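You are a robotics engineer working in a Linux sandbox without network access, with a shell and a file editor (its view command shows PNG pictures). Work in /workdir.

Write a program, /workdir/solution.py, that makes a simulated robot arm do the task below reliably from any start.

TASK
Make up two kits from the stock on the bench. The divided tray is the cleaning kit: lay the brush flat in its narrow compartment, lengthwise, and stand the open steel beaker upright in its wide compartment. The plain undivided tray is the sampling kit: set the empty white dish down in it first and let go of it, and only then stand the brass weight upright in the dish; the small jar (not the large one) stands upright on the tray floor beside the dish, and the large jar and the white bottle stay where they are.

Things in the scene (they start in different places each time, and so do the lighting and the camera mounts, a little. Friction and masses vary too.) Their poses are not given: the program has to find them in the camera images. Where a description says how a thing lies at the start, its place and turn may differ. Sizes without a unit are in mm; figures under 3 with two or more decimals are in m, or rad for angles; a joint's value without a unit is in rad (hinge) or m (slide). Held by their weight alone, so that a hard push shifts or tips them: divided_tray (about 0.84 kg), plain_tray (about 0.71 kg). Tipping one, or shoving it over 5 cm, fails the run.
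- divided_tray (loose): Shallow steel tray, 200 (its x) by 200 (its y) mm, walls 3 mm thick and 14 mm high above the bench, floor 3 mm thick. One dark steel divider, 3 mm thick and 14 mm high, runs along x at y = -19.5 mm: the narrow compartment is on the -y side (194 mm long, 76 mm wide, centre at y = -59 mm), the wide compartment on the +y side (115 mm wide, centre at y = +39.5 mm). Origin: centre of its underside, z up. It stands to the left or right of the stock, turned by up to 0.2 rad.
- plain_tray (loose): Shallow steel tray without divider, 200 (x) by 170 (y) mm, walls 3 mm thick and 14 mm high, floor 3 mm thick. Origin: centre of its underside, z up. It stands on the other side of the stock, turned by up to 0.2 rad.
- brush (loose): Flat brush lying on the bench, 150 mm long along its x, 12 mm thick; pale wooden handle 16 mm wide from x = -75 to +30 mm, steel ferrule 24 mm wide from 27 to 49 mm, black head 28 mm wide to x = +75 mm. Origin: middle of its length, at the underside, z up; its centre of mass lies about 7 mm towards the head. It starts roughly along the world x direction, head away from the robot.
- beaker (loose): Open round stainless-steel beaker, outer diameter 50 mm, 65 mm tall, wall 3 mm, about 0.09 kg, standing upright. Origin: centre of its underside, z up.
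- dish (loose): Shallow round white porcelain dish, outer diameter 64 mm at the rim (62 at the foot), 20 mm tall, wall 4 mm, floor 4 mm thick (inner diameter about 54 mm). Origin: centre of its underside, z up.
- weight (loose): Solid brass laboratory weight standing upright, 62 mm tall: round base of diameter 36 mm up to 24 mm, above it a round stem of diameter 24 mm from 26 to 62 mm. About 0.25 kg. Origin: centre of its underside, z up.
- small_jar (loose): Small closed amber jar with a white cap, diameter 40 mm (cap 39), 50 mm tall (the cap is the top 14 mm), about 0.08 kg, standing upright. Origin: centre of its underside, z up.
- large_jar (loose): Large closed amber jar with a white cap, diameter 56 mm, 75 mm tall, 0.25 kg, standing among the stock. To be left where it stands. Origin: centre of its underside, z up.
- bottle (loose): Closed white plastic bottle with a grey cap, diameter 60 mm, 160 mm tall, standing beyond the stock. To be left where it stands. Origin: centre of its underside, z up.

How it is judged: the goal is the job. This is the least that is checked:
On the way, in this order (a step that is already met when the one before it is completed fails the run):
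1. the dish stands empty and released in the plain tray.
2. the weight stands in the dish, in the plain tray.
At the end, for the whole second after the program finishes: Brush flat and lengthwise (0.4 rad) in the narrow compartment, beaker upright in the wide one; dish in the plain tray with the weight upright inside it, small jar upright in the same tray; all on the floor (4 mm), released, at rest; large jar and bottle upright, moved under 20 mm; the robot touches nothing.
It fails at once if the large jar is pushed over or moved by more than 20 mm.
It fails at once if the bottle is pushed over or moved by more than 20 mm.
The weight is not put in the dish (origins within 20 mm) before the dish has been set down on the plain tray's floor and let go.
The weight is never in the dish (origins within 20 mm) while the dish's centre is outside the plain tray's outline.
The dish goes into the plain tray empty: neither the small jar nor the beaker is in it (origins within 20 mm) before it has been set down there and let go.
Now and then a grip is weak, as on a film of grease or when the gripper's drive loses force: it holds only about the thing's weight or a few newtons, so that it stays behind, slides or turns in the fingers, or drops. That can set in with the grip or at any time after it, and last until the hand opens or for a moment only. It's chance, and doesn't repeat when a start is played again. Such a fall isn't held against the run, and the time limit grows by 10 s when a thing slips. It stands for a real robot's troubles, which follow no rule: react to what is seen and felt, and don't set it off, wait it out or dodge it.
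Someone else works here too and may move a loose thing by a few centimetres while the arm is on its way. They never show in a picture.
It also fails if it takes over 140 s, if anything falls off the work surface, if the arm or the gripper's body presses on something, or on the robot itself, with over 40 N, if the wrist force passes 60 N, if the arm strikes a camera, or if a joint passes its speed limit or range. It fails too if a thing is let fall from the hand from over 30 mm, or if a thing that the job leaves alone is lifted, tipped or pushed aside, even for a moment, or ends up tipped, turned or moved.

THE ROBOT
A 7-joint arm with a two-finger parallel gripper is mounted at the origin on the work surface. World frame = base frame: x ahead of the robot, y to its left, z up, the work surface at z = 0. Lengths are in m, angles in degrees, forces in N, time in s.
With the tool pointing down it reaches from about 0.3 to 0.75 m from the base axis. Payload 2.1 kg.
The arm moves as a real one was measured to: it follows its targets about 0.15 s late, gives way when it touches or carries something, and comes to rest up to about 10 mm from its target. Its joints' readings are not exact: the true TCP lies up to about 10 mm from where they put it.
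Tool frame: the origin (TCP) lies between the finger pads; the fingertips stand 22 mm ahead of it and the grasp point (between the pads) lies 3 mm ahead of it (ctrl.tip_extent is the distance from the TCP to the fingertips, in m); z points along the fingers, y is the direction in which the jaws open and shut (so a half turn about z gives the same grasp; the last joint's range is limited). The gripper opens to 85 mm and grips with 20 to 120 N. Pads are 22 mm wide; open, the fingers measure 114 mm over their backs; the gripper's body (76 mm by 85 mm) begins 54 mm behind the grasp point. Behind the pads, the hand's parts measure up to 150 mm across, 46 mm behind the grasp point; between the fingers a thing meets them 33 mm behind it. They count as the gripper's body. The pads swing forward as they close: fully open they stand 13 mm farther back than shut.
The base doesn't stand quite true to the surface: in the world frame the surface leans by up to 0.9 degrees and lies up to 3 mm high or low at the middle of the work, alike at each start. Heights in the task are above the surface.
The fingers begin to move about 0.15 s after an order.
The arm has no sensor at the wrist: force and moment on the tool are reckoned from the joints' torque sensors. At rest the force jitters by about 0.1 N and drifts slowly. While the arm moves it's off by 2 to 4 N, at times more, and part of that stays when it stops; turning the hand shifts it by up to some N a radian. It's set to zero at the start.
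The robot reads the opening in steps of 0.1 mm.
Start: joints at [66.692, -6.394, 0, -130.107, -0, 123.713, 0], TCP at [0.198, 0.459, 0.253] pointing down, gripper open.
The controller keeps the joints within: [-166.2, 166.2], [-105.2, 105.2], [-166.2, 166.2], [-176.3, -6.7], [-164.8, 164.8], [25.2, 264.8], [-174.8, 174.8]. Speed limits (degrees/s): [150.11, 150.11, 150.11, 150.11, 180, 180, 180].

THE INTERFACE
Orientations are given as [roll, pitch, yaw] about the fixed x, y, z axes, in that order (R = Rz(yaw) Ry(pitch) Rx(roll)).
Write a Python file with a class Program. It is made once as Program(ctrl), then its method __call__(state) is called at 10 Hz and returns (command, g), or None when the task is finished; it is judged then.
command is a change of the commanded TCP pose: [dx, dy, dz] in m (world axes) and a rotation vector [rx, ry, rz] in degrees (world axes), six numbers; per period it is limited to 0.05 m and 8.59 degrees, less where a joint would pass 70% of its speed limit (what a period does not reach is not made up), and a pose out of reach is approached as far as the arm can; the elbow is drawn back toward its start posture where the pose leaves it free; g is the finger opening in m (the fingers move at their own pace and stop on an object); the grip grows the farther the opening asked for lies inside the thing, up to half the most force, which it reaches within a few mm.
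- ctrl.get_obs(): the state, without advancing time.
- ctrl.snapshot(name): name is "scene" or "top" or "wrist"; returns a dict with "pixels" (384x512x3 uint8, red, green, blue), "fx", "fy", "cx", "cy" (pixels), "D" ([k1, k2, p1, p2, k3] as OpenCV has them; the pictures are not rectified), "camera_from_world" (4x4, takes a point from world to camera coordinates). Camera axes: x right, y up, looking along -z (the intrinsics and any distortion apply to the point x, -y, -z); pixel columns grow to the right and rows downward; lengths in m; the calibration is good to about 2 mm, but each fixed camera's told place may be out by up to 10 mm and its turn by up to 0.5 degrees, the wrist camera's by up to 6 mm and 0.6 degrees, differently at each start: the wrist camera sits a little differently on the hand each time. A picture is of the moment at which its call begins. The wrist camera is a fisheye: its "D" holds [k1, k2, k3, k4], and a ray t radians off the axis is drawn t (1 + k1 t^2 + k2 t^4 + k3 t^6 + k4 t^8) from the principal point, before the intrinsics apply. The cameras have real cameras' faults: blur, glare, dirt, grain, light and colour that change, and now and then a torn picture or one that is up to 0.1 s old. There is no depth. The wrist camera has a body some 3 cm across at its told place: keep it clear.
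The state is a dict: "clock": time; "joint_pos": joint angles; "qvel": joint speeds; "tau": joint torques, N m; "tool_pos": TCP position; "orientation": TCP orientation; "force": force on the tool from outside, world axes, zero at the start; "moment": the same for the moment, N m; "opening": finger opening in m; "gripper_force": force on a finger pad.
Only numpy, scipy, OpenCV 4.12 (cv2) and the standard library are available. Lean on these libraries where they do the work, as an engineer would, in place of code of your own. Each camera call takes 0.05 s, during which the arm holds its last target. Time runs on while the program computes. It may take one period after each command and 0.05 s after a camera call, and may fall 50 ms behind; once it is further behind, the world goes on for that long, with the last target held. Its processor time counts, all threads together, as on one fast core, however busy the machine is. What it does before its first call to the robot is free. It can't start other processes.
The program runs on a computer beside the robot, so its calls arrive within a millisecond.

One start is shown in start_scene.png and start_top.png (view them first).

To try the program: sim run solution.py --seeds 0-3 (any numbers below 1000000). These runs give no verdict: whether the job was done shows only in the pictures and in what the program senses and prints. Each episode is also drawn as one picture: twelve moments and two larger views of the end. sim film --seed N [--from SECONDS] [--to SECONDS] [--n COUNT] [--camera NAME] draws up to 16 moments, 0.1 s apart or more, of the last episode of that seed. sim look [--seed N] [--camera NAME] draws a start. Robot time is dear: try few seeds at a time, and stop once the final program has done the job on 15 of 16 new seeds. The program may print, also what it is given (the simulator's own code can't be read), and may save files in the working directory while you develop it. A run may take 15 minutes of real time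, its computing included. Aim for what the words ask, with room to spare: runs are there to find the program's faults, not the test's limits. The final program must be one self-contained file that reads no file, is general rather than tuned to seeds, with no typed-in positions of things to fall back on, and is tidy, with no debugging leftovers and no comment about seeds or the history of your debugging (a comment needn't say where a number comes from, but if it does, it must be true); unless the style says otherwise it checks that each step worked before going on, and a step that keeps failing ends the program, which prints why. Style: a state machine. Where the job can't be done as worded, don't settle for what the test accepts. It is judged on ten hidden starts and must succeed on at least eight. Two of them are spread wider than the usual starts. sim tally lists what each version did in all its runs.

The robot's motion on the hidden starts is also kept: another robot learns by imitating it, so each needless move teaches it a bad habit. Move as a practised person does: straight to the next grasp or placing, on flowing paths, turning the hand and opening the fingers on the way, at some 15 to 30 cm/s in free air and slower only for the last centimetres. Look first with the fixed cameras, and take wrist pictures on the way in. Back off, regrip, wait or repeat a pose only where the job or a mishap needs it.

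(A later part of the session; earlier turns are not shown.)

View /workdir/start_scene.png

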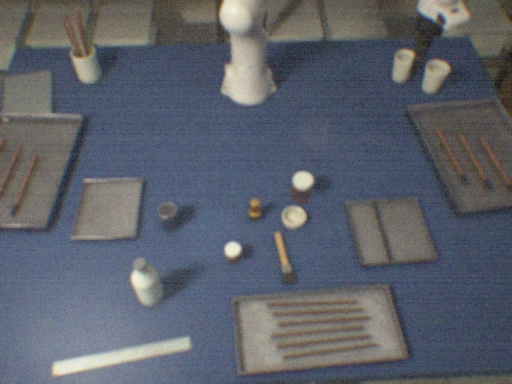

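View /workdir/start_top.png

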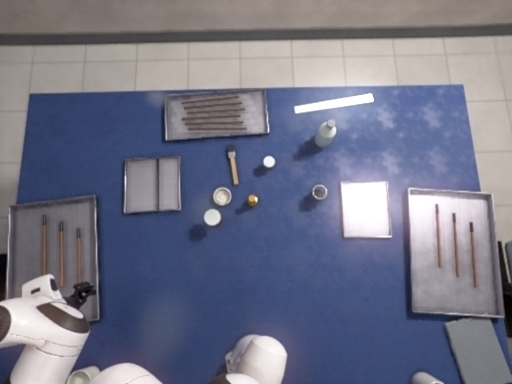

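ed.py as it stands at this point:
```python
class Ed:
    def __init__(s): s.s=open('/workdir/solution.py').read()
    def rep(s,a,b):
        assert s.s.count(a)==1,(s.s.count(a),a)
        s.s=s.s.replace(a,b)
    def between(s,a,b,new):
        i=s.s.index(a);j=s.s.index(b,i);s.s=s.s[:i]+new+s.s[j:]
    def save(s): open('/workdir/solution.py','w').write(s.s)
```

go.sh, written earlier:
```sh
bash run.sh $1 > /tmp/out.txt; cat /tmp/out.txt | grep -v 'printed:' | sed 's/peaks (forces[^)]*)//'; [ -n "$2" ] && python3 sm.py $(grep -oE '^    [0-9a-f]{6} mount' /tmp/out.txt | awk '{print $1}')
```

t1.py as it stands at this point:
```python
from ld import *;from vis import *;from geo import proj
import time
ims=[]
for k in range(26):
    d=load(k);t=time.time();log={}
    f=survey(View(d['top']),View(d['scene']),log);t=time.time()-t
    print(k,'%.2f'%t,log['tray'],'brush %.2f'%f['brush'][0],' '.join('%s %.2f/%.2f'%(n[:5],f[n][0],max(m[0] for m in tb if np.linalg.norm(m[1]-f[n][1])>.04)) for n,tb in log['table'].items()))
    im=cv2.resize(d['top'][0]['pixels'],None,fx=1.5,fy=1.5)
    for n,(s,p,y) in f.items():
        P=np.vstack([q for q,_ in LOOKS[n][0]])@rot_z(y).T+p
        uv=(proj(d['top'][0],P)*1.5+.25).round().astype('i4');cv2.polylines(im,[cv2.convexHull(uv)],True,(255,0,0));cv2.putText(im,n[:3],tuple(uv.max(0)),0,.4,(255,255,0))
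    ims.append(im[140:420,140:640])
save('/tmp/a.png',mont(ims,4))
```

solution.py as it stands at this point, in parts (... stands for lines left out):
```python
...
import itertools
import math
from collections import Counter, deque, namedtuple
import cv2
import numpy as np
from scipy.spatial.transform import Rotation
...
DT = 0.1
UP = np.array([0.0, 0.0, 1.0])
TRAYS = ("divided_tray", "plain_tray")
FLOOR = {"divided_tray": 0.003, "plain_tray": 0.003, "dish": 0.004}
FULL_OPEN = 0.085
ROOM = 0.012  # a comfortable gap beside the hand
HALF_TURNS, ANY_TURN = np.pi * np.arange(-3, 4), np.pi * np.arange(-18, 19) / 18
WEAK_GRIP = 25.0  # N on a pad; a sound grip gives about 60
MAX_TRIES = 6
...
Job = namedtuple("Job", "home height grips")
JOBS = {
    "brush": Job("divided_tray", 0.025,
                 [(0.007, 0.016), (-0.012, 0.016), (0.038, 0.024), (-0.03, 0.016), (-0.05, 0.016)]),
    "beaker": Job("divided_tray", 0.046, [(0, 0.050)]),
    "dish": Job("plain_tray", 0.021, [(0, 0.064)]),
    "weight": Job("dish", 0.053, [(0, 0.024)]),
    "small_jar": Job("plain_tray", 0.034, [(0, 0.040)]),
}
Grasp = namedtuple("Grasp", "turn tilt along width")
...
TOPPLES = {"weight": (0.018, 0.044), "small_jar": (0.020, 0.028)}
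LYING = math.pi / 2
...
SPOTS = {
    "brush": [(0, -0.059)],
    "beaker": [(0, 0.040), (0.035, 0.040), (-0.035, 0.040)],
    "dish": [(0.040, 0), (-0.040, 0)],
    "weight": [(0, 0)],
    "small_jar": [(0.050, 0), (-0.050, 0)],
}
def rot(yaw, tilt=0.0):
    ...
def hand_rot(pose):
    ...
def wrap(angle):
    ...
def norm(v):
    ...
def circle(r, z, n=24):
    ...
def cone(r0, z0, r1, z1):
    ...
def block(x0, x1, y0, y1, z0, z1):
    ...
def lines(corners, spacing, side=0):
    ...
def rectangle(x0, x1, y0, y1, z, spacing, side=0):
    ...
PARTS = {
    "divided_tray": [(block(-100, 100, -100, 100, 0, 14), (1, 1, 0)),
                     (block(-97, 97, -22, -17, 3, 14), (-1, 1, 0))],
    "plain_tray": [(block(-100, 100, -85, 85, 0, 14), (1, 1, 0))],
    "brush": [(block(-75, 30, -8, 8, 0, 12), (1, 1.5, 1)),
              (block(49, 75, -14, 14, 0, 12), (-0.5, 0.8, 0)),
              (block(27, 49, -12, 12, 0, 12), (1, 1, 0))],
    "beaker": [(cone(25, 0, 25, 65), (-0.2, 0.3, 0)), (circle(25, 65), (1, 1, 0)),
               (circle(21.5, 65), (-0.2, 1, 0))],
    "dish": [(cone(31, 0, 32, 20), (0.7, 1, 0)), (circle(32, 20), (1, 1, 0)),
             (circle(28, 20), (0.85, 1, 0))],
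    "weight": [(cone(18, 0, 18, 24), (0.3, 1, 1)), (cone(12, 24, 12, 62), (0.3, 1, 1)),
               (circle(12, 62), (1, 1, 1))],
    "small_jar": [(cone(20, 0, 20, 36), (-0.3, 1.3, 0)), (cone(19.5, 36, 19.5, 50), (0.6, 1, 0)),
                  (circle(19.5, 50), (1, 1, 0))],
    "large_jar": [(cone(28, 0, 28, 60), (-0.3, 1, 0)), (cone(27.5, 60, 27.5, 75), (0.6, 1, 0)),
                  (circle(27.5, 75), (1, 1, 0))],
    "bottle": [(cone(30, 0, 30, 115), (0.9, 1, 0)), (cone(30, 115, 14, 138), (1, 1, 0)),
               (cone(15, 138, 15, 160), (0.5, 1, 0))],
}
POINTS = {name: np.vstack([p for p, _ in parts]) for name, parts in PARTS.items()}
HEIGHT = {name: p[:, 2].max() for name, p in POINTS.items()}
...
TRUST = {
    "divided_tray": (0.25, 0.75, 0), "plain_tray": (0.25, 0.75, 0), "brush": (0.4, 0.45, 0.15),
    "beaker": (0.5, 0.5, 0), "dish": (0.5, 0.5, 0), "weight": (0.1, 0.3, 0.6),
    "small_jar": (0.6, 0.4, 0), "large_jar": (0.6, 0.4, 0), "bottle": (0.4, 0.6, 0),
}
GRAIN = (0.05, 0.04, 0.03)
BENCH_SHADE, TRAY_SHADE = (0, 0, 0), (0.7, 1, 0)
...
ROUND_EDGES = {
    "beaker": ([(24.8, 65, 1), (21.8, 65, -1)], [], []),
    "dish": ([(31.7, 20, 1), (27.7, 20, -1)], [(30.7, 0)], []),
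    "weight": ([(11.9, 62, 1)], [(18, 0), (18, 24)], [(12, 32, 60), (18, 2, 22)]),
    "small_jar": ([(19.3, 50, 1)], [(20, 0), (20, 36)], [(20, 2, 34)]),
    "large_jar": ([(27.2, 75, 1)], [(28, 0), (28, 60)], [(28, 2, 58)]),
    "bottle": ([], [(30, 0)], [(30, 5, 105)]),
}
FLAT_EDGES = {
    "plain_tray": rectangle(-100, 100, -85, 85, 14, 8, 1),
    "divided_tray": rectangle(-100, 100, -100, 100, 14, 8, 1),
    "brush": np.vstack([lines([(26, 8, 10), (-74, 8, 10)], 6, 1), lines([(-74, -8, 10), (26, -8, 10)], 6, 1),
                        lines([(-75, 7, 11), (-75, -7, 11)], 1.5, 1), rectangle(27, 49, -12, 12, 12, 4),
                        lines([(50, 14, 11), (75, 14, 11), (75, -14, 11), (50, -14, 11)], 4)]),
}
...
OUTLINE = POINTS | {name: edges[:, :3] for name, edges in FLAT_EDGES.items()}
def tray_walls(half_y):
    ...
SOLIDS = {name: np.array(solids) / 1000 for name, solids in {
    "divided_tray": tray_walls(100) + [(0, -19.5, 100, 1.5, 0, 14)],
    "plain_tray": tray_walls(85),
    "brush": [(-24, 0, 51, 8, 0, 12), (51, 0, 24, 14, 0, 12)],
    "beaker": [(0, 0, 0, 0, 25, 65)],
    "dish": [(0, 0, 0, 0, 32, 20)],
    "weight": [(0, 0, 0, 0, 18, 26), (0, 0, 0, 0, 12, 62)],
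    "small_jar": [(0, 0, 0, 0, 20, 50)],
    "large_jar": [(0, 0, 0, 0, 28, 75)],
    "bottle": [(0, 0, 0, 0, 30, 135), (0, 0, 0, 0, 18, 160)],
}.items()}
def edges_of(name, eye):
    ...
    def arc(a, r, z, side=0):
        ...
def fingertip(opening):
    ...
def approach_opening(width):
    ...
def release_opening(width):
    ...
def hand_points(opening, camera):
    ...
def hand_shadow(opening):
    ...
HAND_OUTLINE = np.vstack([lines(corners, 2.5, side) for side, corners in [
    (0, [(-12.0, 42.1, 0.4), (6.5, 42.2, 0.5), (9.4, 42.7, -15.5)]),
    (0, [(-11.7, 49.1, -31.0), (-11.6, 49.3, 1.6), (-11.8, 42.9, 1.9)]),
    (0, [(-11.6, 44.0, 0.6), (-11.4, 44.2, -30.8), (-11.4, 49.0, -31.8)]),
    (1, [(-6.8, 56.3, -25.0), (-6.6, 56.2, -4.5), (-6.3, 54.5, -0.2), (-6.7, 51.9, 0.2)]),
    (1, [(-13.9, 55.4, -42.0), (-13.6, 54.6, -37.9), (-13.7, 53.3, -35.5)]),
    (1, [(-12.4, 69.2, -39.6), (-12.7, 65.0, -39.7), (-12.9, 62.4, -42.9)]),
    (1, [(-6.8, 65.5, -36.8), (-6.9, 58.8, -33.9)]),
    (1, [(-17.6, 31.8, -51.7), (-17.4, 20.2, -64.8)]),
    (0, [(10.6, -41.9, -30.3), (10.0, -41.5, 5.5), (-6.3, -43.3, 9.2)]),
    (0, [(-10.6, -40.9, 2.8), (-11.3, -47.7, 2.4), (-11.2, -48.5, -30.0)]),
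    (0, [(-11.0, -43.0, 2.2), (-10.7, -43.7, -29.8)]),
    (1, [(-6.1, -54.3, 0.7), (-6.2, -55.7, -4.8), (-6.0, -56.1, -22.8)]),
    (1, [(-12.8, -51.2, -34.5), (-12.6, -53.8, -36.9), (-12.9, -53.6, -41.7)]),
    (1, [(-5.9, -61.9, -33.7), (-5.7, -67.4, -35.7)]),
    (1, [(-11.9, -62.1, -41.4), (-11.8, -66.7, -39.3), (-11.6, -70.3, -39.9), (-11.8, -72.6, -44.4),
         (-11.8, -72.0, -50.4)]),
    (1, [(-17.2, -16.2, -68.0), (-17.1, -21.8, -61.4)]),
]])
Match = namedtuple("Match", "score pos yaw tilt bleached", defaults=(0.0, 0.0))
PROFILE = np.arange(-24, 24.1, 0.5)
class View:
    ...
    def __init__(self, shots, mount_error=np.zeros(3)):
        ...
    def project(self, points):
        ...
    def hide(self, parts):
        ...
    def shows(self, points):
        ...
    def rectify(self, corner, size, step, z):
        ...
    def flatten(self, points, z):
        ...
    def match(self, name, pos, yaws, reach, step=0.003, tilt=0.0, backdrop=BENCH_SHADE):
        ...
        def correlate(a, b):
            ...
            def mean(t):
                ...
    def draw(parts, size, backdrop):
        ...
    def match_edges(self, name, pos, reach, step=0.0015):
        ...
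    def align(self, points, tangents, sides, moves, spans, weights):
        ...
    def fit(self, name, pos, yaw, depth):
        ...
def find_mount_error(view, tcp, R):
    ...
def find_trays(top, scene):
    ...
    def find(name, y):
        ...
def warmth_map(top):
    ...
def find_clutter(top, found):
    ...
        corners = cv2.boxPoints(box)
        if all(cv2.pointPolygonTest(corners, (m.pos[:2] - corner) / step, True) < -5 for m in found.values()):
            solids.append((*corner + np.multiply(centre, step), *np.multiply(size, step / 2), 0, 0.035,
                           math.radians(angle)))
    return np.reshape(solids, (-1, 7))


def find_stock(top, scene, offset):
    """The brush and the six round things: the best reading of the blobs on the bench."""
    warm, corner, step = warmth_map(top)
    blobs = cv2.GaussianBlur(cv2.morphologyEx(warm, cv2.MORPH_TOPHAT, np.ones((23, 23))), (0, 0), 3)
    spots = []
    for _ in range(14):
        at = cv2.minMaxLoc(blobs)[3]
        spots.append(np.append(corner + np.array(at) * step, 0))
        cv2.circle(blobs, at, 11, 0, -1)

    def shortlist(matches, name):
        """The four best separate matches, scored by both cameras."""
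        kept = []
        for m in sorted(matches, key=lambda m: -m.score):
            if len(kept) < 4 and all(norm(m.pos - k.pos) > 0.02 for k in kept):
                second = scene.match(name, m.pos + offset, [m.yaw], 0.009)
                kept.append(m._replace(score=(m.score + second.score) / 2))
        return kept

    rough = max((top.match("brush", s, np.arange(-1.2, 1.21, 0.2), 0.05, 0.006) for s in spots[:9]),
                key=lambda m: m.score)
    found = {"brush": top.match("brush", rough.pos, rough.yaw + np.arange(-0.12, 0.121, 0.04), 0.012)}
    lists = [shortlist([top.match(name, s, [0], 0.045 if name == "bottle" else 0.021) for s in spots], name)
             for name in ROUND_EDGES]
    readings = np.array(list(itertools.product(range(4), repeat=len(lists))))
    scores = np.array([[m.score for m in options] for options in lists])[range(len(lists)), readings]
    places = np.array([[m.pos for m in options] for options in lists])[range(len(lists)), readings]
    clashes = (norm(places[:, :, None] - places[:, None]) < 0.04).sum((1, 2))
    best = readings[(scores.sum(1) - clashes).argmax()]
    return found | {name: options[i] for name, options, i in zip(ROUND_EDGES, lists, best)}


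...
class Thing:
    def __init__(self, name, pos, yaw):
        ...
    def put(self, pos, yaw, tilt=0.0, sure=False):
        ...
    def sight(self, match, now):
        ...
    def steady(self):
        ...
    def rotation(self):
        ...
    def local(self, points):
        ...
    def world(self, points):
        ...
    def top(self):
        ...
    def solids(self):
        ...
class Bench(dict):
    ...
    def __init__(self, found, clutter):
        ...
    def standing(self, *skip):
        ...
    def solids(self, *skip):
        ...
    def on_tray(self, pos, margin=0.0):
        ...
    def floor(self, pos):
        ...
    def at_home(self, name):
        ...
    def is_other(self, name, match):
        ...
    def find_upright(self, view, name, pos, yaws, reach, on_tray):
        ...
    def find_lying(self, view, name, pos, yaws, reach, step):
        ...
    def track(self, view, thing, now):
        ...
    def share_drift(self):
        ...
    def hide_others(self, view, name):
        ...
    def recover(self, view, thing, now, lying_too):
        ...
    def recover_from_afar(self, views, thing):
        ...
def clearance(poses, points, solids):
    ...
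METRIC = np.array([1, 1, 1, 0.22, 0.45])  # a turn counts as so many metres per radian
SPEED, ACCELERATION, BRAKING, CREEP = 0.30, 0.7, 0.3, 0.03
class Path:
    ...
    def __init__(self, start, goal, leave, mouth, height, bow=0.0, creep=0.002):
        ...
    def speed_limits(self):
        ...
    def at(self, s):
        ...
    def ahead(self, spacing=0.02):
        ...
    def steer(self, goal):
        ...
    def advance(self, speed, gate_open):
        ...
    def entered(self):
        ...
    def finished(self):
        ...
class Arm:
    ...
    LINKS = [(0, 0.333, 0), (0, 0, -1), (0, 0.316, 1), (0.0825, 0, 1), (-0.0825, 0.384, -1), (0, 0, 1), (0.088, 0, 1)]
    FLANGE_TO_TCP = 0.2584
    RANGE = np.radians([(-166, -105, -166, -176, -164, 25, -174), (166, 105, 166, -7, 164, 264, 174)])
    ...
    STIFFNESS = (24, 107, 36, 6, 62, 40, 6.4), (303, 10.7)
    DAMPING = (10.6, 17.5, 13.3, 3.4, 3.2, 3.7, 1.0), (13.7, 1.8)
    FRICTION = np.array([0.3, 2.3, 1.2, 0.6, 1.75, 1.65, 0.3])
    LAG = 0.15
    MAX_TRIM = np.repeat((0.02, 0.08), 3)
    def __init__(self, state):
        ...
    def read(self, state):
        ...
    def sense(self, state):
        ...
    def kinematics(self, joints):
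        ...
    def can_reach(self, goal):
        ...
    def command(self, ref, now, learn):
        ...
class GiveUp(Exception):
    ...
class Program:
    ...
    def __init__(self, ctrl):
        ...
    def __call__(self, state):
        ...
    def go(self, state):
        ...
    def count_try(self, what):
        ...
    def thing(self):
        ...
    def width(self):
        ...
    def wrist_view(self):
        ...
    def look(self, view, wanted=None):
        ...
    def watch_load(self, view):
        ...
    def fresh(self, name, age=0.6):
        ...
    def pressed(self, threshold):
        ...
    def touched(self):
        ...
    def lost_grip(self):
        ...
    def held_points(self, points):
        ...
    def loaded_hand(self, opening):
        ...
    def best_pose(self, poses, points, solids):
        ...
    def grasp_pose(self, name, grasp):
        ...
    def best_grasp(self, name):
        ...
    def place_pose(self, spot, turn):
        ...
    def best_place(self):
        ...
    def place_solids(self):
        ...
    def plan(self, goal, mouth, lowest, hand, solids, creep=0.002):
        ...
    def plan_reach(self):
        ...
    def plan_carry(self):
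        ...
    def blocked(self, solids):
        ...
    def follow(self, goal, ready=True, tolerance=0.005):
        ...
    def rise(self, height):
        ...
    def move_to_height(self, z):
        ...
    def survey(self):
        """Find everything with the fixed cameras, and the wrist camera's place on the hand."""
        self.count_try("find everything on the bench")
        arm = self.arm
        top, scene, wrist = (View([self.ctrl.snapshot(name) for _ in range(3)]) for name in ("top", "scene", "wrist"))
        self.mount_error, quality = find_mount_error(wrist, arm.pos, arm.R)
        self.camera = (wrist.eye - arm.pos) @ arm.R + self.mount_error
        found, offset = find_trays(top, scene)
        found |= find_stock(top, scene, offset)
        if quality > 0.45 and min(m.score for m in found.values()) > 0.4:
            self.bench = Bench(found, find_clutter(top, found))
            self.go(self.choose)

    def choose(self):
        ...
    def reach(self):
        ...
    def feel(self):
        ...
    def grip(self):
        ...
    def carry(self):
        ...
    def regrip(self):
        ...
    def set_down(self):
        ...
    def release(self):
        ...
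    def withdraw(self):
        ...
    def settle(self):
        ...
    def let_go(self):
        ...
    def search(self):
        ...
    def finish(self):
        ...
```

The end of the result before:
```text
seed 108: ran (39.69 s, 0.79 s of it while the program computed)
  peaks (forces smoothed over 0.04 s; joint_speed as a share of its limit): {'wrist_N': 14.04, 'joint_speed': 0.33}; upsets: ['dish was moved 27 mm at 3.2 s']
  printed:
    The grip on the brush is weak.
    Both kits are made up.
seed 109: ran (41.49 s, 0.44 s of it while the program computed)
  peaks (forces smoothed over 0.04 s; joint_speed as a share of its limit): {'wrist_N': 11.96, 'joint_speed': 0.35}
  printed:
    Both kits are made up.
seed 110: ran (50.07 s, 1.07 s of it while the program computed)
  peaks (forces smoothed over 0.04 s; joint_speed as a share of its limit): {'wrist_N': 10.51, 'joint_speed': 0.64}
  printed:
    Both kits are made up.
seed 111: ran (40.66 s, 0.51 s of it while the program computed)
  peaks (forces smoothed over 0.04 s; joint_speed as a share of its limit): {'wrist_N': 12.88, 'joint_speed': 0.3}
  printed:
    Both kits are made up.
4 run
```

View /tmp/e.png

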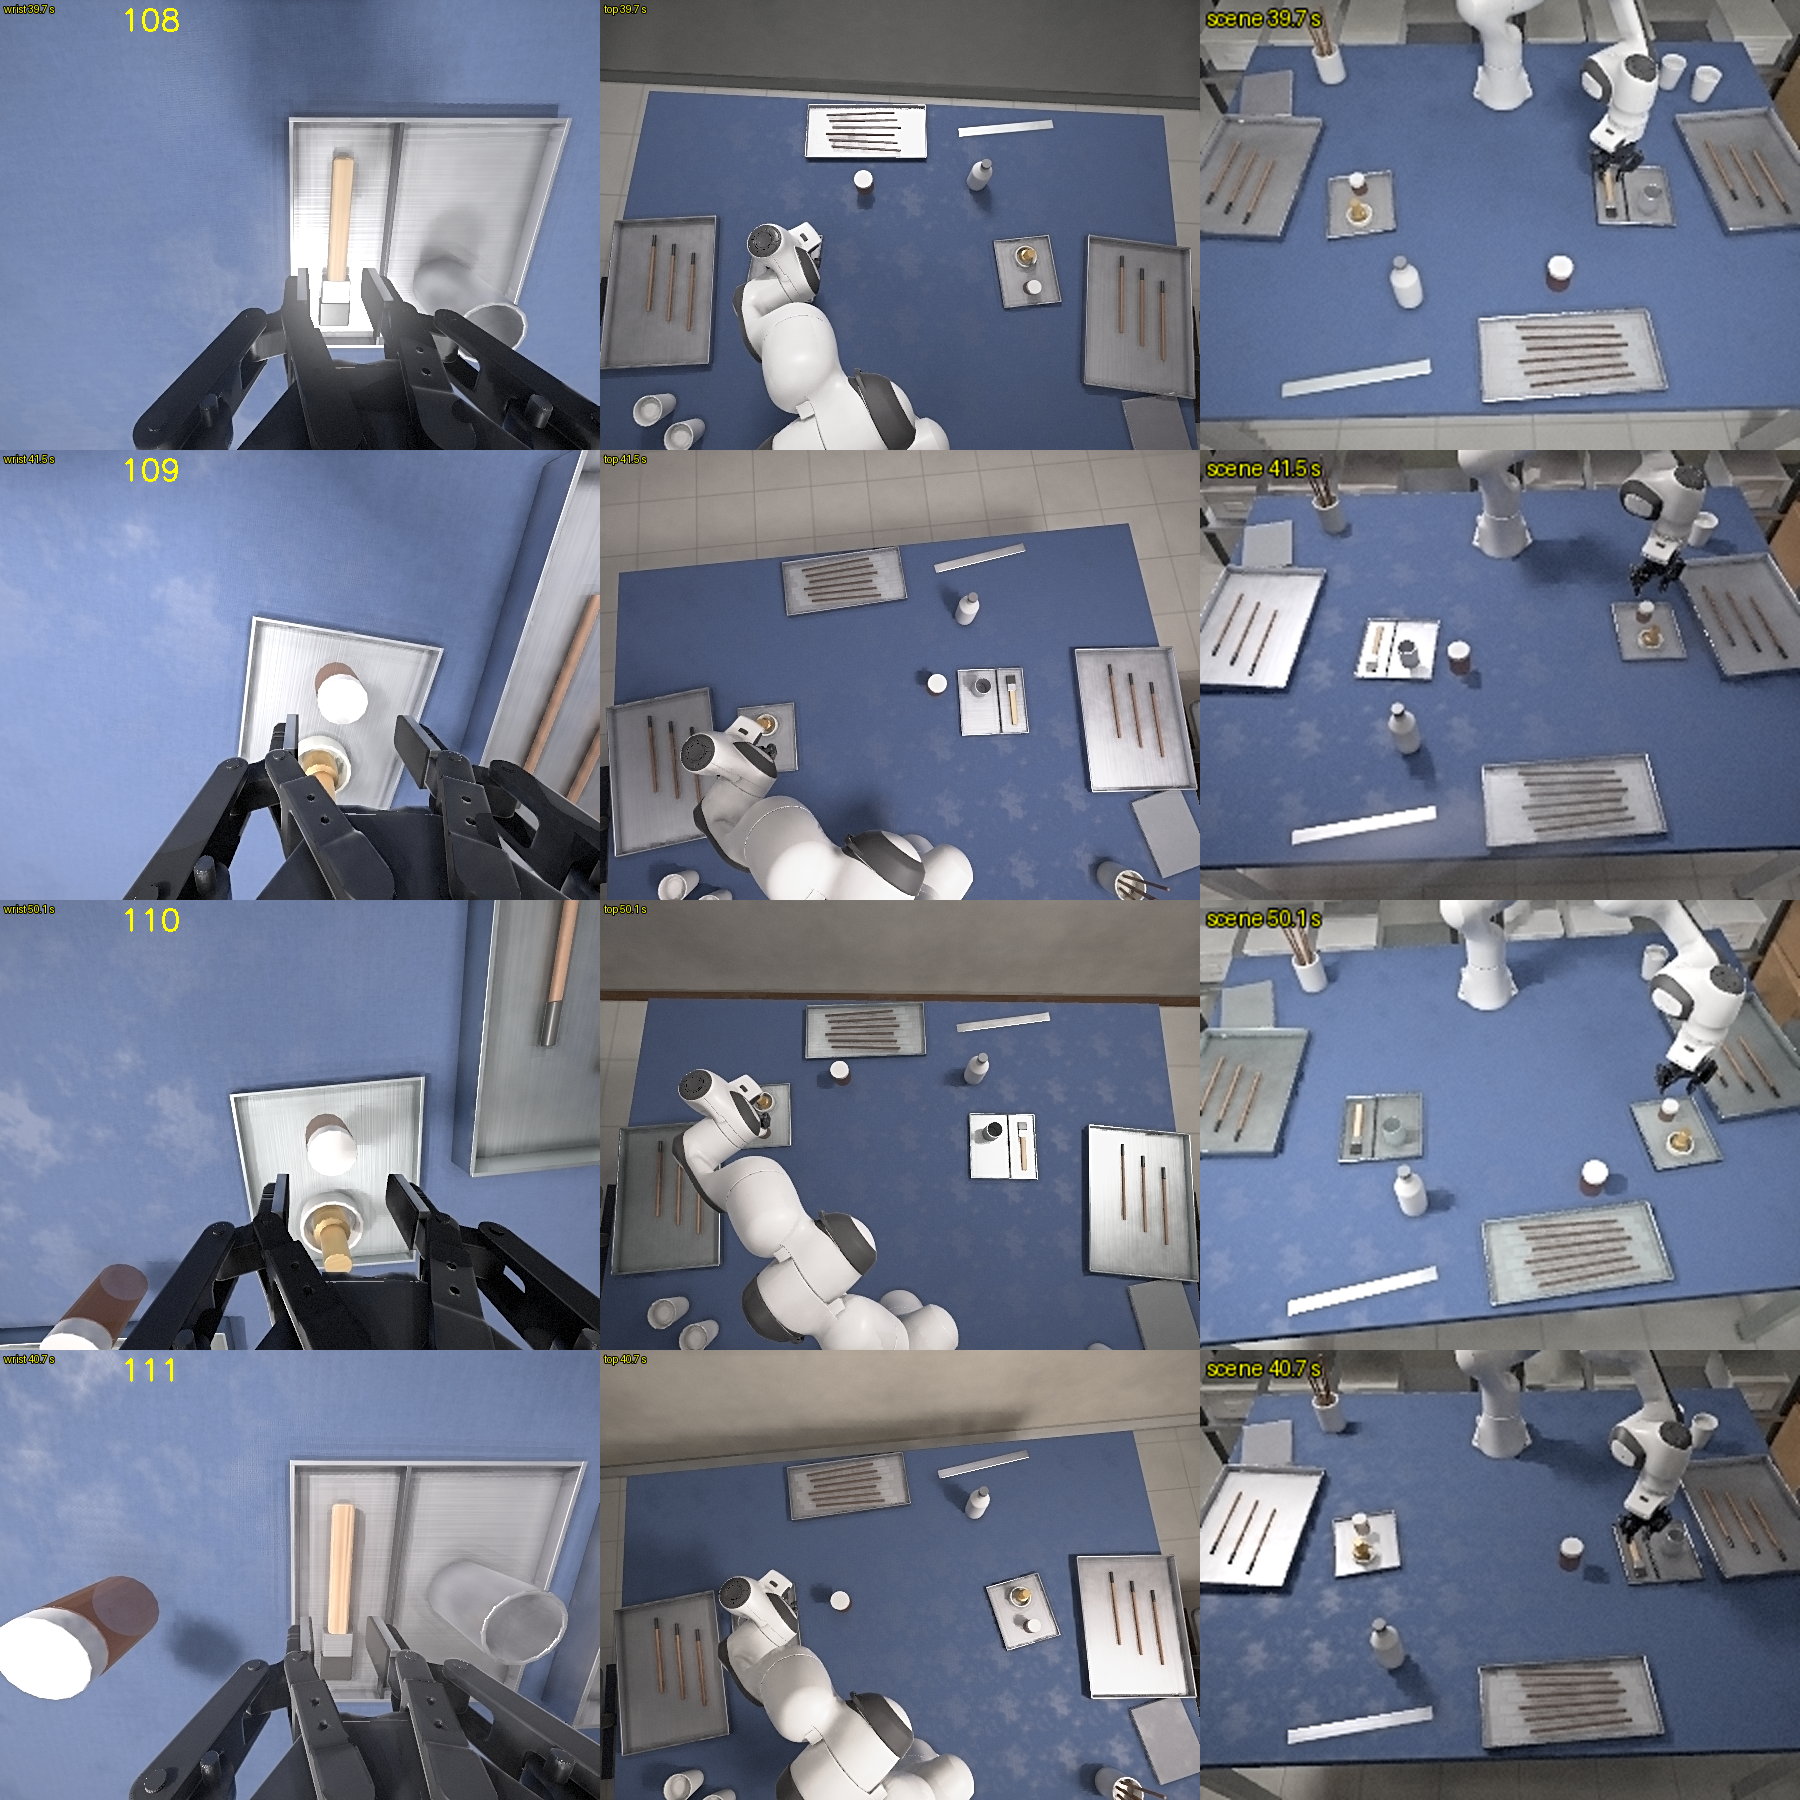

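```bash
cd /workdir && cp $(ls -t pics/film_*_110.png | head -1) /tmp/f110.png; bash go.sh 110 1
```

View /tmp/f110.png

```text
seed 110: ran (51.36 s, 1.51 s of it while the program computed)
  : {'wrist_N': 9.61, 'joint_speed': 0.69}
    The grip on the weight is weak.
    Both kits are made up.
    42eebb mount [-2.5  0.4  1.8] 0.0 reach:dish | 5.3 grip | 9.9 reach:beaker | 13.2 grip | 17.6 reach:brush | 22.3 search | 27.2 search | 28.3 reach:brush | 30.3 feel | 30.8 grip | 34.6 reach:weight | 37.9 grip | 38.6 regrip | 38.8 grip | 43.3 reach:small_jar | 45.7 grip | 49.1 finish | 49.8 END
    final {'brush': [3, -63, 3], 'beaker': [41, 35, 1], 'dish': [43, -5, 1], 'weight': [0, 1, 1], 'small_jar': [-50, 0, 0]}
1 run
== 42eebb maxcpu [185, 194, 293, 596, 1275]
 5.8 grip dish yaw 0 err [ 2.  -0.9  5.5] o60.8/65 Fz 1 wait 0 ->9.5 release top 122 err [ 2.5  0.6 -1.4] wait 0 creep 4 weak [] 0
 13.8 grip beaker yaw 20 err [ 0.3  0.6 -1. ] o48.8/62 Fz 2 wait 1 ->17.1 release top 104 err [-1.9  1.  -1.2] wait 0 creep 5 weak [] 0
 31.3 grip brush yaw -16 err [-0.4  0.7 -2.2] o14.1/61 Fz 10 wait 12 ->34.2 release top 126 err [-0.9 -0.2 -1.6] wait 0 creep 6 weak [] 0
 38.4 grip weight yaw 0 err [ 1.6 -1.3  0.5] o21.7/59 Fz 1 wait 2  39.2 grip weight yaw 0 err [ 0.5 -0.3 -3.9] o21.6/59 Fz 5 wait 0 ->42.9 release top 114 err [1.5 1.9 0.3] wait 0 creep 3 weak [] 0
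 46.2 grip small_jar yaw 0 err [-2.7 -0.  -0.3] o37.3/60 Fz 3 wait 0 ->48.7 release top 87 err [ 1.3  0.5 -4.5] wait 0 creep 5 weak [] 0
```

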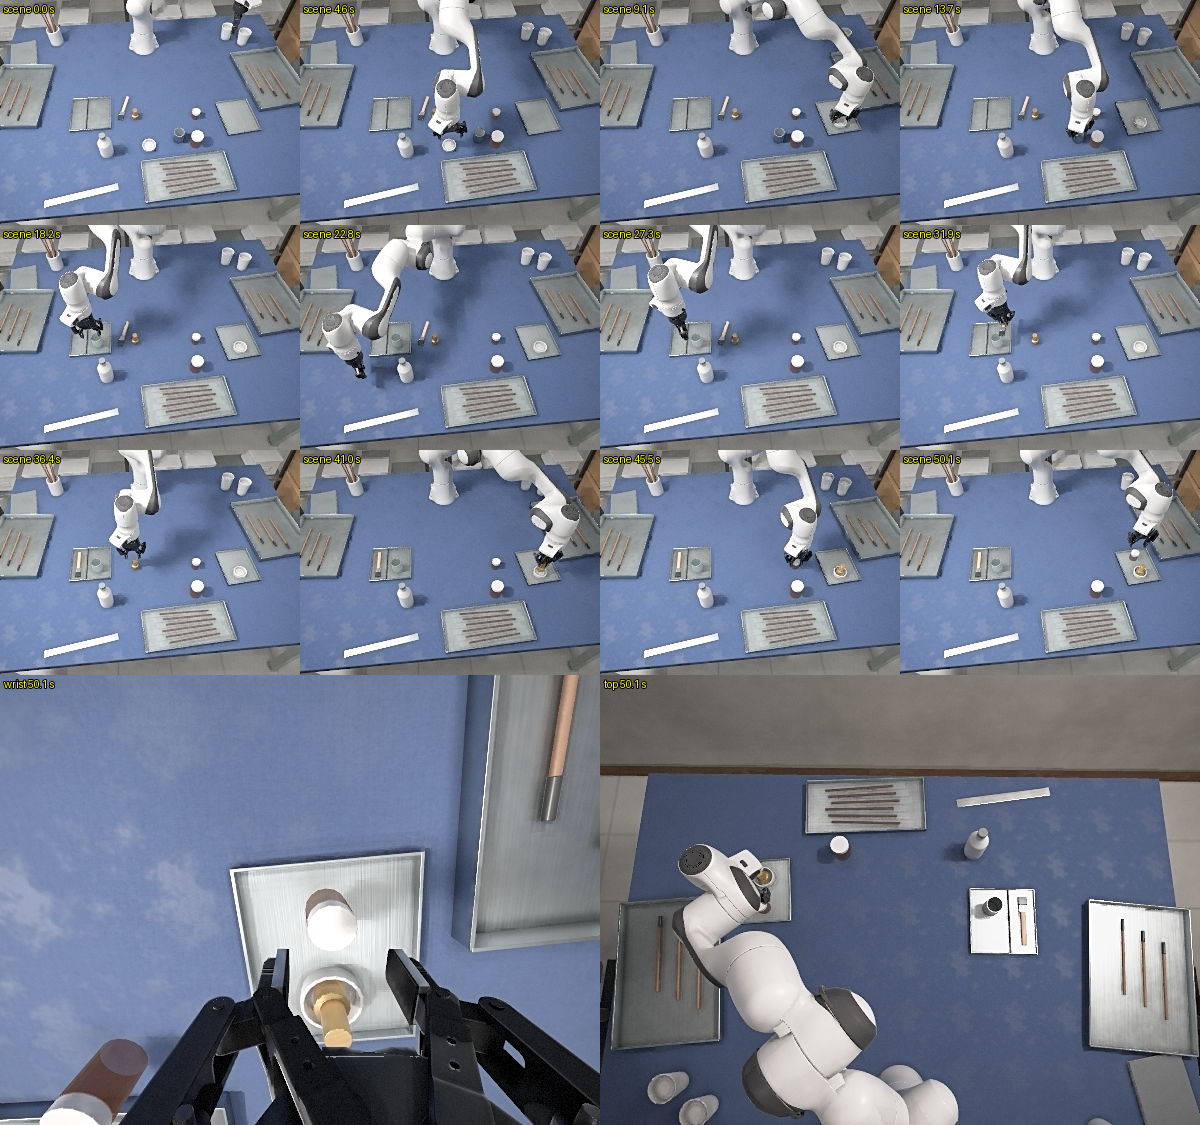

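```bash
cd /workdir && cat ld.py; cat > t15.py <<'E'
from ld import *;import solution as s
log,shots=run('42eebb')
top,scene=(s.View([x['shot'] for x in shots[:9] if x['cam']==n]) for n in('top','scene'))
f,off=s.find_trays(top,scene);f|=s.find_stock(top,scene,off)
for n,m in f.items():print(n,round(m.score,2),(m.pos*1e3).round(),round(m.yaw,2))
warm, corner, step = s.warmth_map(top)
blobs = cv2.GaussianBlur(cv2.morphologyEx(warm, cv2.MORPH_TOPHAT, np.ones((23, 23))), (0, 0), 3)
for _ in range(14):
    at = cv2.minMaxLoc(blobs)[3];p=np.append(corner + np.array(at) * step, 0);cv2.circle(blobs, at, 11, 0, -1)
    m=top.match('brush',p,np.arange(-1.2,1.21,.2),.05,.006);m2=top.match("brush", m.pos, m.yaw + np.arange(-0.12, 0.121, 0.04), 0.012)
    print((p*1e3).round(),'%.2f %.2f %.2f'%(m.score,m2.score,scene.match('brush',m2.pos+off,[m2.yaw],.009).score),(m2.pos*1e3).round(),round(m2.yaw,2))
save('/tmp/a.png',cv2.resize(shots[0]['shot']['pixels'],None,fx=2,fy=2))
E
python3 t15.py
```

View /tmp/a.png

```text
import pickle,numpy as np,cv2
S={0:'6d55bc',1:'279443'}
for l in open('/workdir/seeds.txt'):
    w=l.split(); S[int(w[1][:-1])]=w[-1]
def load(k): return pickle.load(open(f'/workdir/data/s_{S[k]}.pkl','rb'))
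def mont(ims,n):
    ims=list(ims)
    while len(ims)%n: ims.append(ims[0]*0)
    return np.vstack([np.hstack(ims[i:i+n]) for i in range(0,len(ims),n)])
def save(p,a): cv2.imwrite(p,np.ascontiguousarray(a[...,::-1]) if a.ndim==3 else a)
def run(h):
    log,shots=pickle.load(open(f'/workdir/runs/{S.get(h,h)}.pkl','rb'))
    for x in shots: x['shot']['pixels']=np.ascontiguousarray(cv2.imdecode(x['shot']['pixels'],1)[...,::-1])
    return log,shots
divided_tray 0.72 [ 472. -308.    0.] -0.03
plain_tray 0.9 [552. 428.   0.] 0.07
brush 0.57 [ 891. -427.    0.] -1.32
beaker 0.69 [654. 110.   0.] 0
dish 0.87 [682. -31.   0.] 0
weight 0.77 [511. -87.   0.] 0
small_jar 0.89 [536. 216.   0.] 0
large_jar 0.87 [683. 188.   0.] 0
bottle 0.75 [ 697. -225.    0.] 0
[508. -84.   0.] 0.37 0.34 0.21 [ 511. -102.    0.] 1.16
[676. -28.   0.] 0.33 0.28 0.23 [682. -25.   0.] 0.8
[680. 188.   0.] 0.30 0.27 0.14 [692. 185.   0.] 1.32
[536. 216.   0.] 0.35 0.26 0.18 [533. 198.   0.] 1.32
[ 876. -352.    0.] 0.45 0.53 0.40 [ 891. -412.    0.] -1.32
[ 724. -240.    0.] 0.40 0.36 0.18 [ 724. -258.    0.] -0.2
[ 876. -304.    0.] 0.44 0.45 0.36 [ 867. -256.    0.] -1.32
[660. 116.   0.] 0.22 0.25 0.14 [690. 176.   0.] 1.32
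[ 876. -400.    0.] 0.53 0.57 0.46 [ 891. -427.    0.] -1.32
[ 860. -260.    0.] 0.43 0.45 0.35 [ 866. -254.    0.] -1.32
[ 408. -124.    0.] 0.64 0.69 0.84 [ 453. -142.    0.] -0.32
[ 852. -216.    0.] 0.43 0.45 0.36 [ 867. -255.    0.] -1.32
[720. 208.   0.] 0.30 0.27 0.16 [690. 184.   0.] 1.32
[ 452. -140.    0.] 0.65 0.68 0.84 [ 452. -140.    0.] -0.28
```

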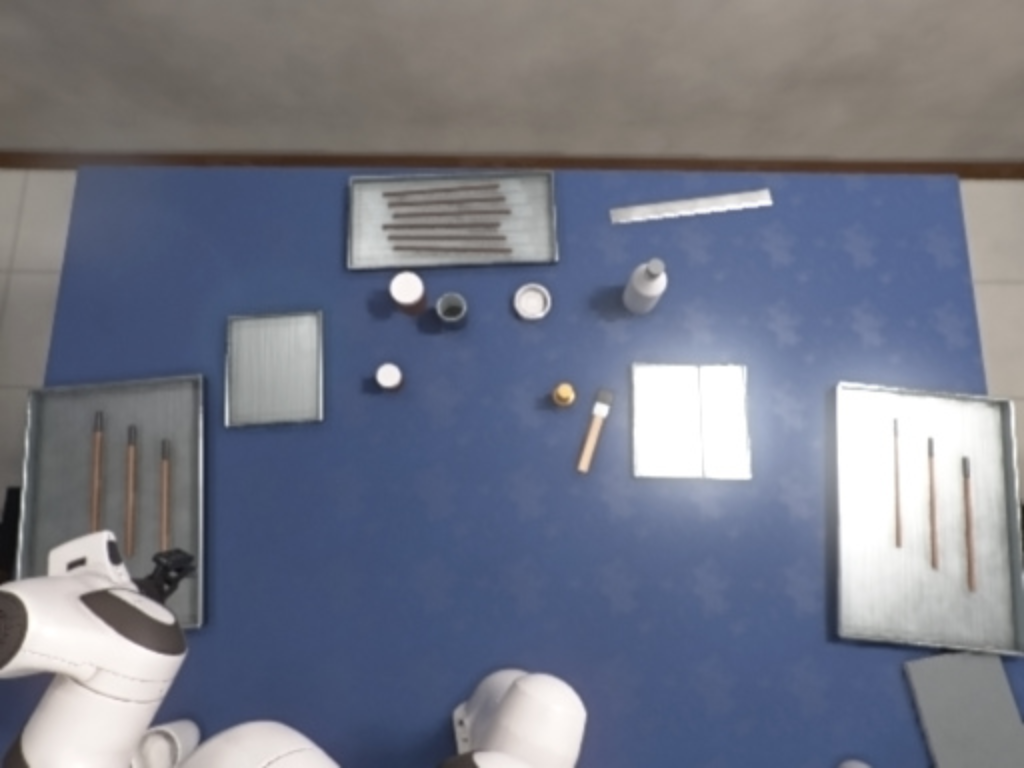

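```bash
cd /workdir && cp solution.py /tmp/old_solution.py && python3 - <<'E'
from ed import Ed
e=Ed()
e.between('''def find_stock(top''','''    def shortlist(''','''def find_brush(top, scene, offset):
    """The brush, anywhere within reach: each camera's best place, checked by the other."""
    matches = []
    for view, shift in ((top, 0), (scene, offset)):
        rough = view.match("brush", np.array([0.53, 0, 0]), np.arange(-1.2, 1.21, 0.2), (0.23, 0.42), 0.006)
        fine = top.match("brush", rough.pos - shift, rough.yaw + np.arange(-0.12, 0.121, 0.04), 0.012)
        second = scene.match("brush", fine.pos + offset, [fine.yaw], 0.009)
        matches.append(fine._replace(score=(fine.score + second.score) / 2))
    return max(matches, key=lambda m: m.score)


def find_round_things(top, scene, offset):
    """The six round things: the best reading of the blobs on the bench."""
    warm, corner, step = warmth_map(top)
    blobs = cv2.GaussianBlur(cv2.morphologyEx(warm, cv2.MORPH_TOPHAT, np.ones((23, 23))), (0, 0), 3)
    spots = []
    while len(spots) < 14 and blobs.max() > 0:
        at = cv2.minMaxLoc(blobs)[3]
        cv2.circle(blobs, at, 11, 0, -1)
        spot = np.append(corner + np.array(at) * step, 0)
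        if norm(spot) < 0.9 or len(spots) > 10:  # what lies far out of reach may only fill up the list
            spots.append(spot)

''')
e.between('''    rough = max((top.match("brush", s''','''    lists = [shortlist''','')
e.rep("return found | {name: options[i]","return {name: options[i]")
e.rep("found |= find_stock(top, scene, offset)",'found |= find_round_things(top, scene, offset) | {"brush": find_brush(top, scene, offset)}')
e.rep('''        if norm(spot) < 0.9 or len(spots) > 10:  # what lies far out of reach may only fill up the list
''','''        if norm(spot) < 0.9:
''')
e.save()
E
cat > t16.py <<'E'
from ld import *;import solution as s,sys,time
sys.path.insert(0,'/tmp');import old_solution as o
def sets():
    for k in range(26):
        d=load(k);yield k,[(d[n]*3)[:3] for n in('top','scene')]
    for h in('669582','335b58','e35151','1596fe','42eebb'):
        log,shots=run(h);yield h,[[x['shot'] for x in shots[:9] if x['cam']==n] for n in('top','scene')]
for k,sh in sets():
    top,scene=map(s.View,sh);f,off=s.find_trays(top,scene)
    t=time.process_time();a=o.find_stock(top,scene,off);t1=time.process_time()
    b=s.find_round_things(top,scene,off)|{'brush':s.find_brush(top,scene,off)};t2=time.process_time()
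    print(k,'%.2f %.2f'%(t1-t,t2-t1),'diff',{n:round(s.norm(a[n].pos-b[n].pos)*1e3) for n in a if s.norm(a[n].pos-b[n].pos)>.004},'brush %.2f'%b['brush'].score,(b['brush'].pos*1e3).round(),'%.2f'%b['brush'].yaw,'min %.2f'%min(m.score for m in b.values()),'bottle r %.2f'%s.norm(b['bottle'].pos),'maxr %.2f'%max(s.norm(b[n].pos) for n in s.JOBS))
E
python3 t16.py
```

```text
0 0.94 0.55 diff {} brush 0.66 [397. 252.   0.] 0.84 min 0.59 bottle r 0.78 maxr 0.72
1 0.70 0.34 diff {} brush 0.80 [579.  48.   0.] 0.16 min 0.68 bottle r 0.79 maxr 0.62
2 0.61 0.35 diff {} brush 0.82 [638. 231.   0.] 0.36 min 0.69 bottle r 0.78 maxr 0.73
3 0.61 0.38 diff {} brush 0.83 [ 566. -225.    0.] -0.44 min 0.72 bottle r 0.80 maxr 0.71
4 0.60 0.34 diff {} brush 0.85 [635.  99.   0.] -0.00 min 0.71 bottle r 0.80 maxr 0.67
5 0.60 0.45 diff {} brush 0.79 [ 617. -250.    0.] -0.28 min 0.67 bottle r 0.78 maxr 0.67
6 0.59 0.34 diff {} brush 0.80 [595. -23.   0.] -0.40 min 0.65 bottle r 0.74 maxr 0.69
7 0.59 0.34 diff {} brush 0.84 [ 599. -222.    0.] -0.04 min 0.73 bottle r 0.81 maxr 0.67
8 0.67 0.38 diff {} brush 0.81 [ 674. -108.    0.] -0.28 min 0.69 bottle r 0.77 maxr 0.68
9 0.61 0.36 diff {} brush 0.80 [662. 159.   0.] -0.44 min 0.69 bottle r 0.80 maxr 0.71
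10 0.62 0.35 diff {} brush 0.81 [ 428. -141.    0.] 0.12 min 0.71 bottle r 0.81 maxr 0.69
11 0.74 0.37 diff {} brush 0.76 [ 420. -202.    0.] 0.36 min 0.67 bottle r 0.72 maxr 0.66
12 0.89 0.55 diff {} brush 0.75 [ 526. -193.    0.] -0.16 min 0.68 bottle r 0.71 maxr 0.71
13 0.92 0.43 diff {} brush 0.83 [432. -99.   0.] -0.68 min 0.68 bottle r 0.80 maxr 0.70
14 0.83 0.42 diff {} brush 0.66 [ 584. -168.    0.] 0.08 min 0.66 bottle r 0.78 maxr 0.64
15 0.77 0.49 diff {} brush 0.82 [477. 114.   0.] 0.20 min 0.71 bottle r 0.78 maxr 0.71
16 0.60 0.34 diff {} brush 0.80 [639. -83.   0.] 0.20 min 0.69 bottle r 0.79 maxr 0.64
17 0.77 0.36 diff {} brush 0.77 [ 539. -189.    0.] -0.84 min 0.70 bottle r 0.71 maxr 0.70
18 0.58 0.35 diff {} brush 0.80 [ 621. -190.    0.] 0.52 min 0.64 bottle r 0.81 maxr 0.70
19 0.79 0.48 diff {} brush 0.77 [ 641. -240.    0.] 0.16 min 0.72 bottle r 0.81 maxr 0.68
20 0.87 0.50 diff {} brush 0.82 [598. 142.   0.] -0.44 min 0.62 bottle r 0.83 maxr 0.64
21 0.93 0.51 diff {} brush 0.79 [524.  45.   0.] -0.08 min 0.64 bottle r 0.80 maxr 0.72
22 0.85 0.49 diff {} brush 0.81 [504. -54.   0.] -0.28 min 0.68 bottle r 0.77 maxr 0.69
23 0.87 0.57 diff {} brush 0.85 [617. 115.   0.] 0.04 min 0.70 bottle r 0.80 maxr 0.66
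24 0.85 0.58 diff {} brush 0.85 [502.  92.   0.] 0.48 min 0.70 bottle r 0.78 maxr 0.70
25 0.78 0.35 diff {} brush 0.80 [623. -39.   0.] 0.16 min 0.70 bottle r 0.73 maxr 0.62
669582 0.78 0.50 diff {} brush 0.78 [629. 156.   0.] 0.68 min 0.63 bottle r 0.77 maxr 0.65
335b58 0.87 0.50 diff {} brush 0.81 [654. -76.   0.] 0.56 min 0.69 bottle r 0.79 maxr 0.67
e35151 0.56 0.33 diff {} brush 0.82 [584. -45.   0.] 0.80 min 0.66 bottle r 0.76 maxr 0.70
1596fe 0.52 0.29 diff {} brush 0.84 [449.  12.   0.] 0.24 min 0.69 bottle r 0.73 maxr 0.58
42eebb 0.55 0.33 diff {'brush': 524} brush 0.77 [ 452. -141.    0.] -0.32 min 0.69 bottle r 0.73 maxr 0.68
```

```bash
cd /workdir && python3 - <<'E'
from ed import Ed
e=Ed()
e.rep("np.arange(-1.2, 1.21, 0.2), (0.23, 0.42)","np.arange(-1.6, 1.61, 0.2), (0.23, 0.42)")
e.rep("len(spots) < 14","len(spots) < 16")
e.save()
E
python3 t16.py | awk '{print $1,$3,$5,$6,$7}' | tr '\n' ';'; python3 - <<'E'
import sys;sys.path.insert(0,'/workdir')
from ld import *;import solution as s
P=[]
for k in range(26):
    d=load(k);top,scene=[s.View((d[n]*3)[:3]) for n in('top','scene')];f,off=s.find_trays(top,scene)
    P+=[(m.pos[0],abs(m.pos[1]),abs(m.yaw),m.score,s.norm(m.pos)) for m in f.values()]
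print();print(np.min(P,0).round(2),np.max(P,0).round(2))
E
sed -n '/^def find_trays/,/^# ---.*the map/p' solution.py
```

```text
0 0.52 {} brush 0.66;1 0.57 {} brush 0.80;2 0.57 {} brush 0.82;3 0.47 {} brush 0.83;4 0.50 {} brush 0.85;5 0.55 {} brush 0.79;6 0.46 {} brush 0.80;7 0.40 {} brush 0.84;8 0.41 {} brush 0.81;9 0.46 {} brush 0.80;10 0.46 {} brush 0.81;11 0.50 {} brush 0.76;12 0.57 {} brush 0.75;13 0.61 {} brush 0.83;14 0.49 {} brush 0.66;15 0.49 {} brush 0.82;16 0.48 {'bottle': 4} brush;17 0.41 {} brush 0.77;18 0.49 {} brush 0.80;19 0.38 {} brush 0.77;20 0.42 {} brush 0.82;21 0.36 {} brush 0.79;22 0.37 {} brush 0.81;23 0.52 {} brush 0.85;24 0.51 {} brush 0.85;25 0.37 {} brush 0.80;669582 0.52 {} brush 0.78;335b58 0.47 {} brush 0.81;e35151 0.41 {} brush 0.82;1596fe 0.41 {} brush 0.84;42eebb 0.41 {'brush': 524} brush;
[0.36 0.22 0.   0.82 0.47] [0.6  0.44 0.23 0.95 0.72]
def find_trays(top, scene):
    """Both trays, and how far the scene camera's picture lies off the top camera's."""
    def find(name, y):
        rough = top.match(name, np.array([0.5, y, 0]), np.arange(-0.3, 0.31, 0.1), (0.2, 0.18), 0.008)
        fine = top.match(name, rough.pos, rough.yaw + np.arange(-0.06, 0.061, 0.03), 0.012, 0.004)
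        return fine, scene.match(name, fine.pos, [fine.yaw], 0.032, 0.004)

    layouts = [[find(name, y) for name, y in zip(TRAYS, (side, -side))] for side in (0.32, -0.32)]
    layout = max(layouts, key=lambda pairs: sum(a.score + b.score for a, b in pairs))
    offset = np.average([b.pos - a.pos for a, b in layout], 0, [max(b.score, 0.1) ** 4 for _, b in layout])
    return {name: a for name, (a, _) in zip(TRAYS, layout)}, offset


def warmth_map(top):
    """The area within reach from above, in which everything is warmer than the blue bench."""
    corner, step = np.array([0.2, -0.5]), 0.004
    return cv2.GaussianBlur(top.rectify(corner, (170, 250), step, 0.03)[0][..., 1], (0, 0), 1), corner, step


def find_clutter(top, found):
    """Large flat things that are no part of the job, as solids to keep off."""
    warm, corner, step = warmth_map(top)
    large = cv2.morphologyEx(warm, cv2.MORPH_OPEN, np.ones((15, 15)))
    large = (large > (np.median(large) + np.percentile(large, 92)) / 2).astype(np.uint8)
    solids = []
    for outline in cv2.findContours(large, cv2.RETR_EXTERNAL, cv2.CHAIN_APPROX_SIMPLE)[0]:
        box = centre, size, angle = cv2.minAreaRect(outline)
        corners = cv2.boxPoints(box)
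        if all(cv2.pointPolygonTest(corners, (m.pos[:2] - corner) / step, True) < -5 for m in found.values()):
            solids.append((*corner + np.multiply(centre, step), *np.multiply(size, step / 2), 0, 0.035,
                           math.radians(angle)))
    return np.reshape(solids, (-1, 7))


def find_brush(top, scene, offset):
    """The brush, anywhere within reach: each camera's best place, checked by the other."""
    matches = []
    for view, shift in ((top, 0), (scene, offset)):
        rough = view.match("brush", np.array([0.53, 0, 0]), np.arange(-1.6, 1.61, 0.2), (0.23, 0.42), 0.006)
        fine = top.match("brush", rough.pos - shift, rough.yaw + np.arange(-0.12, 0.121, 0.04), 0.012)
        second = scene.match("brush", fine.pos + offset, [fine.yaw], 0.009)
        matches.append(fine._replace(score=(fine.score + second.score) / 2))
    return max(matches, key=lambda m: m.score)


def find_round_things(top, scene, offset):
    """The six round things: the best reading of the blobs on the bench."""
    warm, corner, step = warmth_map(top)
    blobs = cv2.GaussianBlur(cv2.morphologyEx(warm, cv2.MORPH_TOPHAT, np.ones((23, 23))), (0, 0), 3)
    spots = []
    while len(spots) < 16 and blobs.max() > 0:
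        at = cv2.minMaxLoc(blobs)[3]
        cv2.circle(blobs, at, 11, 0, -1)
        spot = np.append(corner + np.array(at) * step, 0)
        if norm(spot) < 0.9:
            spots.append(spot)

    def shortlist(matches, name):
        """The four best separate matches, scored by both cameras."""
        kept = []
        for m in sorted(matches, key=lambda m: -m.score):
            if len(kept) < 4 and all(norm(m.pos - k.pos) > 0.02 for k in kept):
                second = scene.match(name, m.pos + offset, [m.yaw], 0.009)
                kept.append(m._replace(score=(m.score + second.score) / 2))
        return kept

    lists = [shortlist([top.match(name, s, [0], 0.045 if name == "bottle" else 0.021) for s in spots], name)
             for name in ROUND_EDGES]
    readings = np.array(list(itertools.product(range(4), repeat=len(lists))))
    scores = np.array([[m.score for m in options] for options in lists])[range(len(lists)), readings]
    places = np.array([[m.pos for m in options] for options in lists])[range(len(lists)), readings]
    clashes = (norm(places[:, :, None] - places[:, None]) < 0.04).sum((1, 2))
    best = readings[(scores.sum(1) - clashes).argmax()]
    return {name: options[i] for name, options, i in zip(ROUND_EDGES, lists, best)}


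# ---------------------------------------------------------------- the map
```

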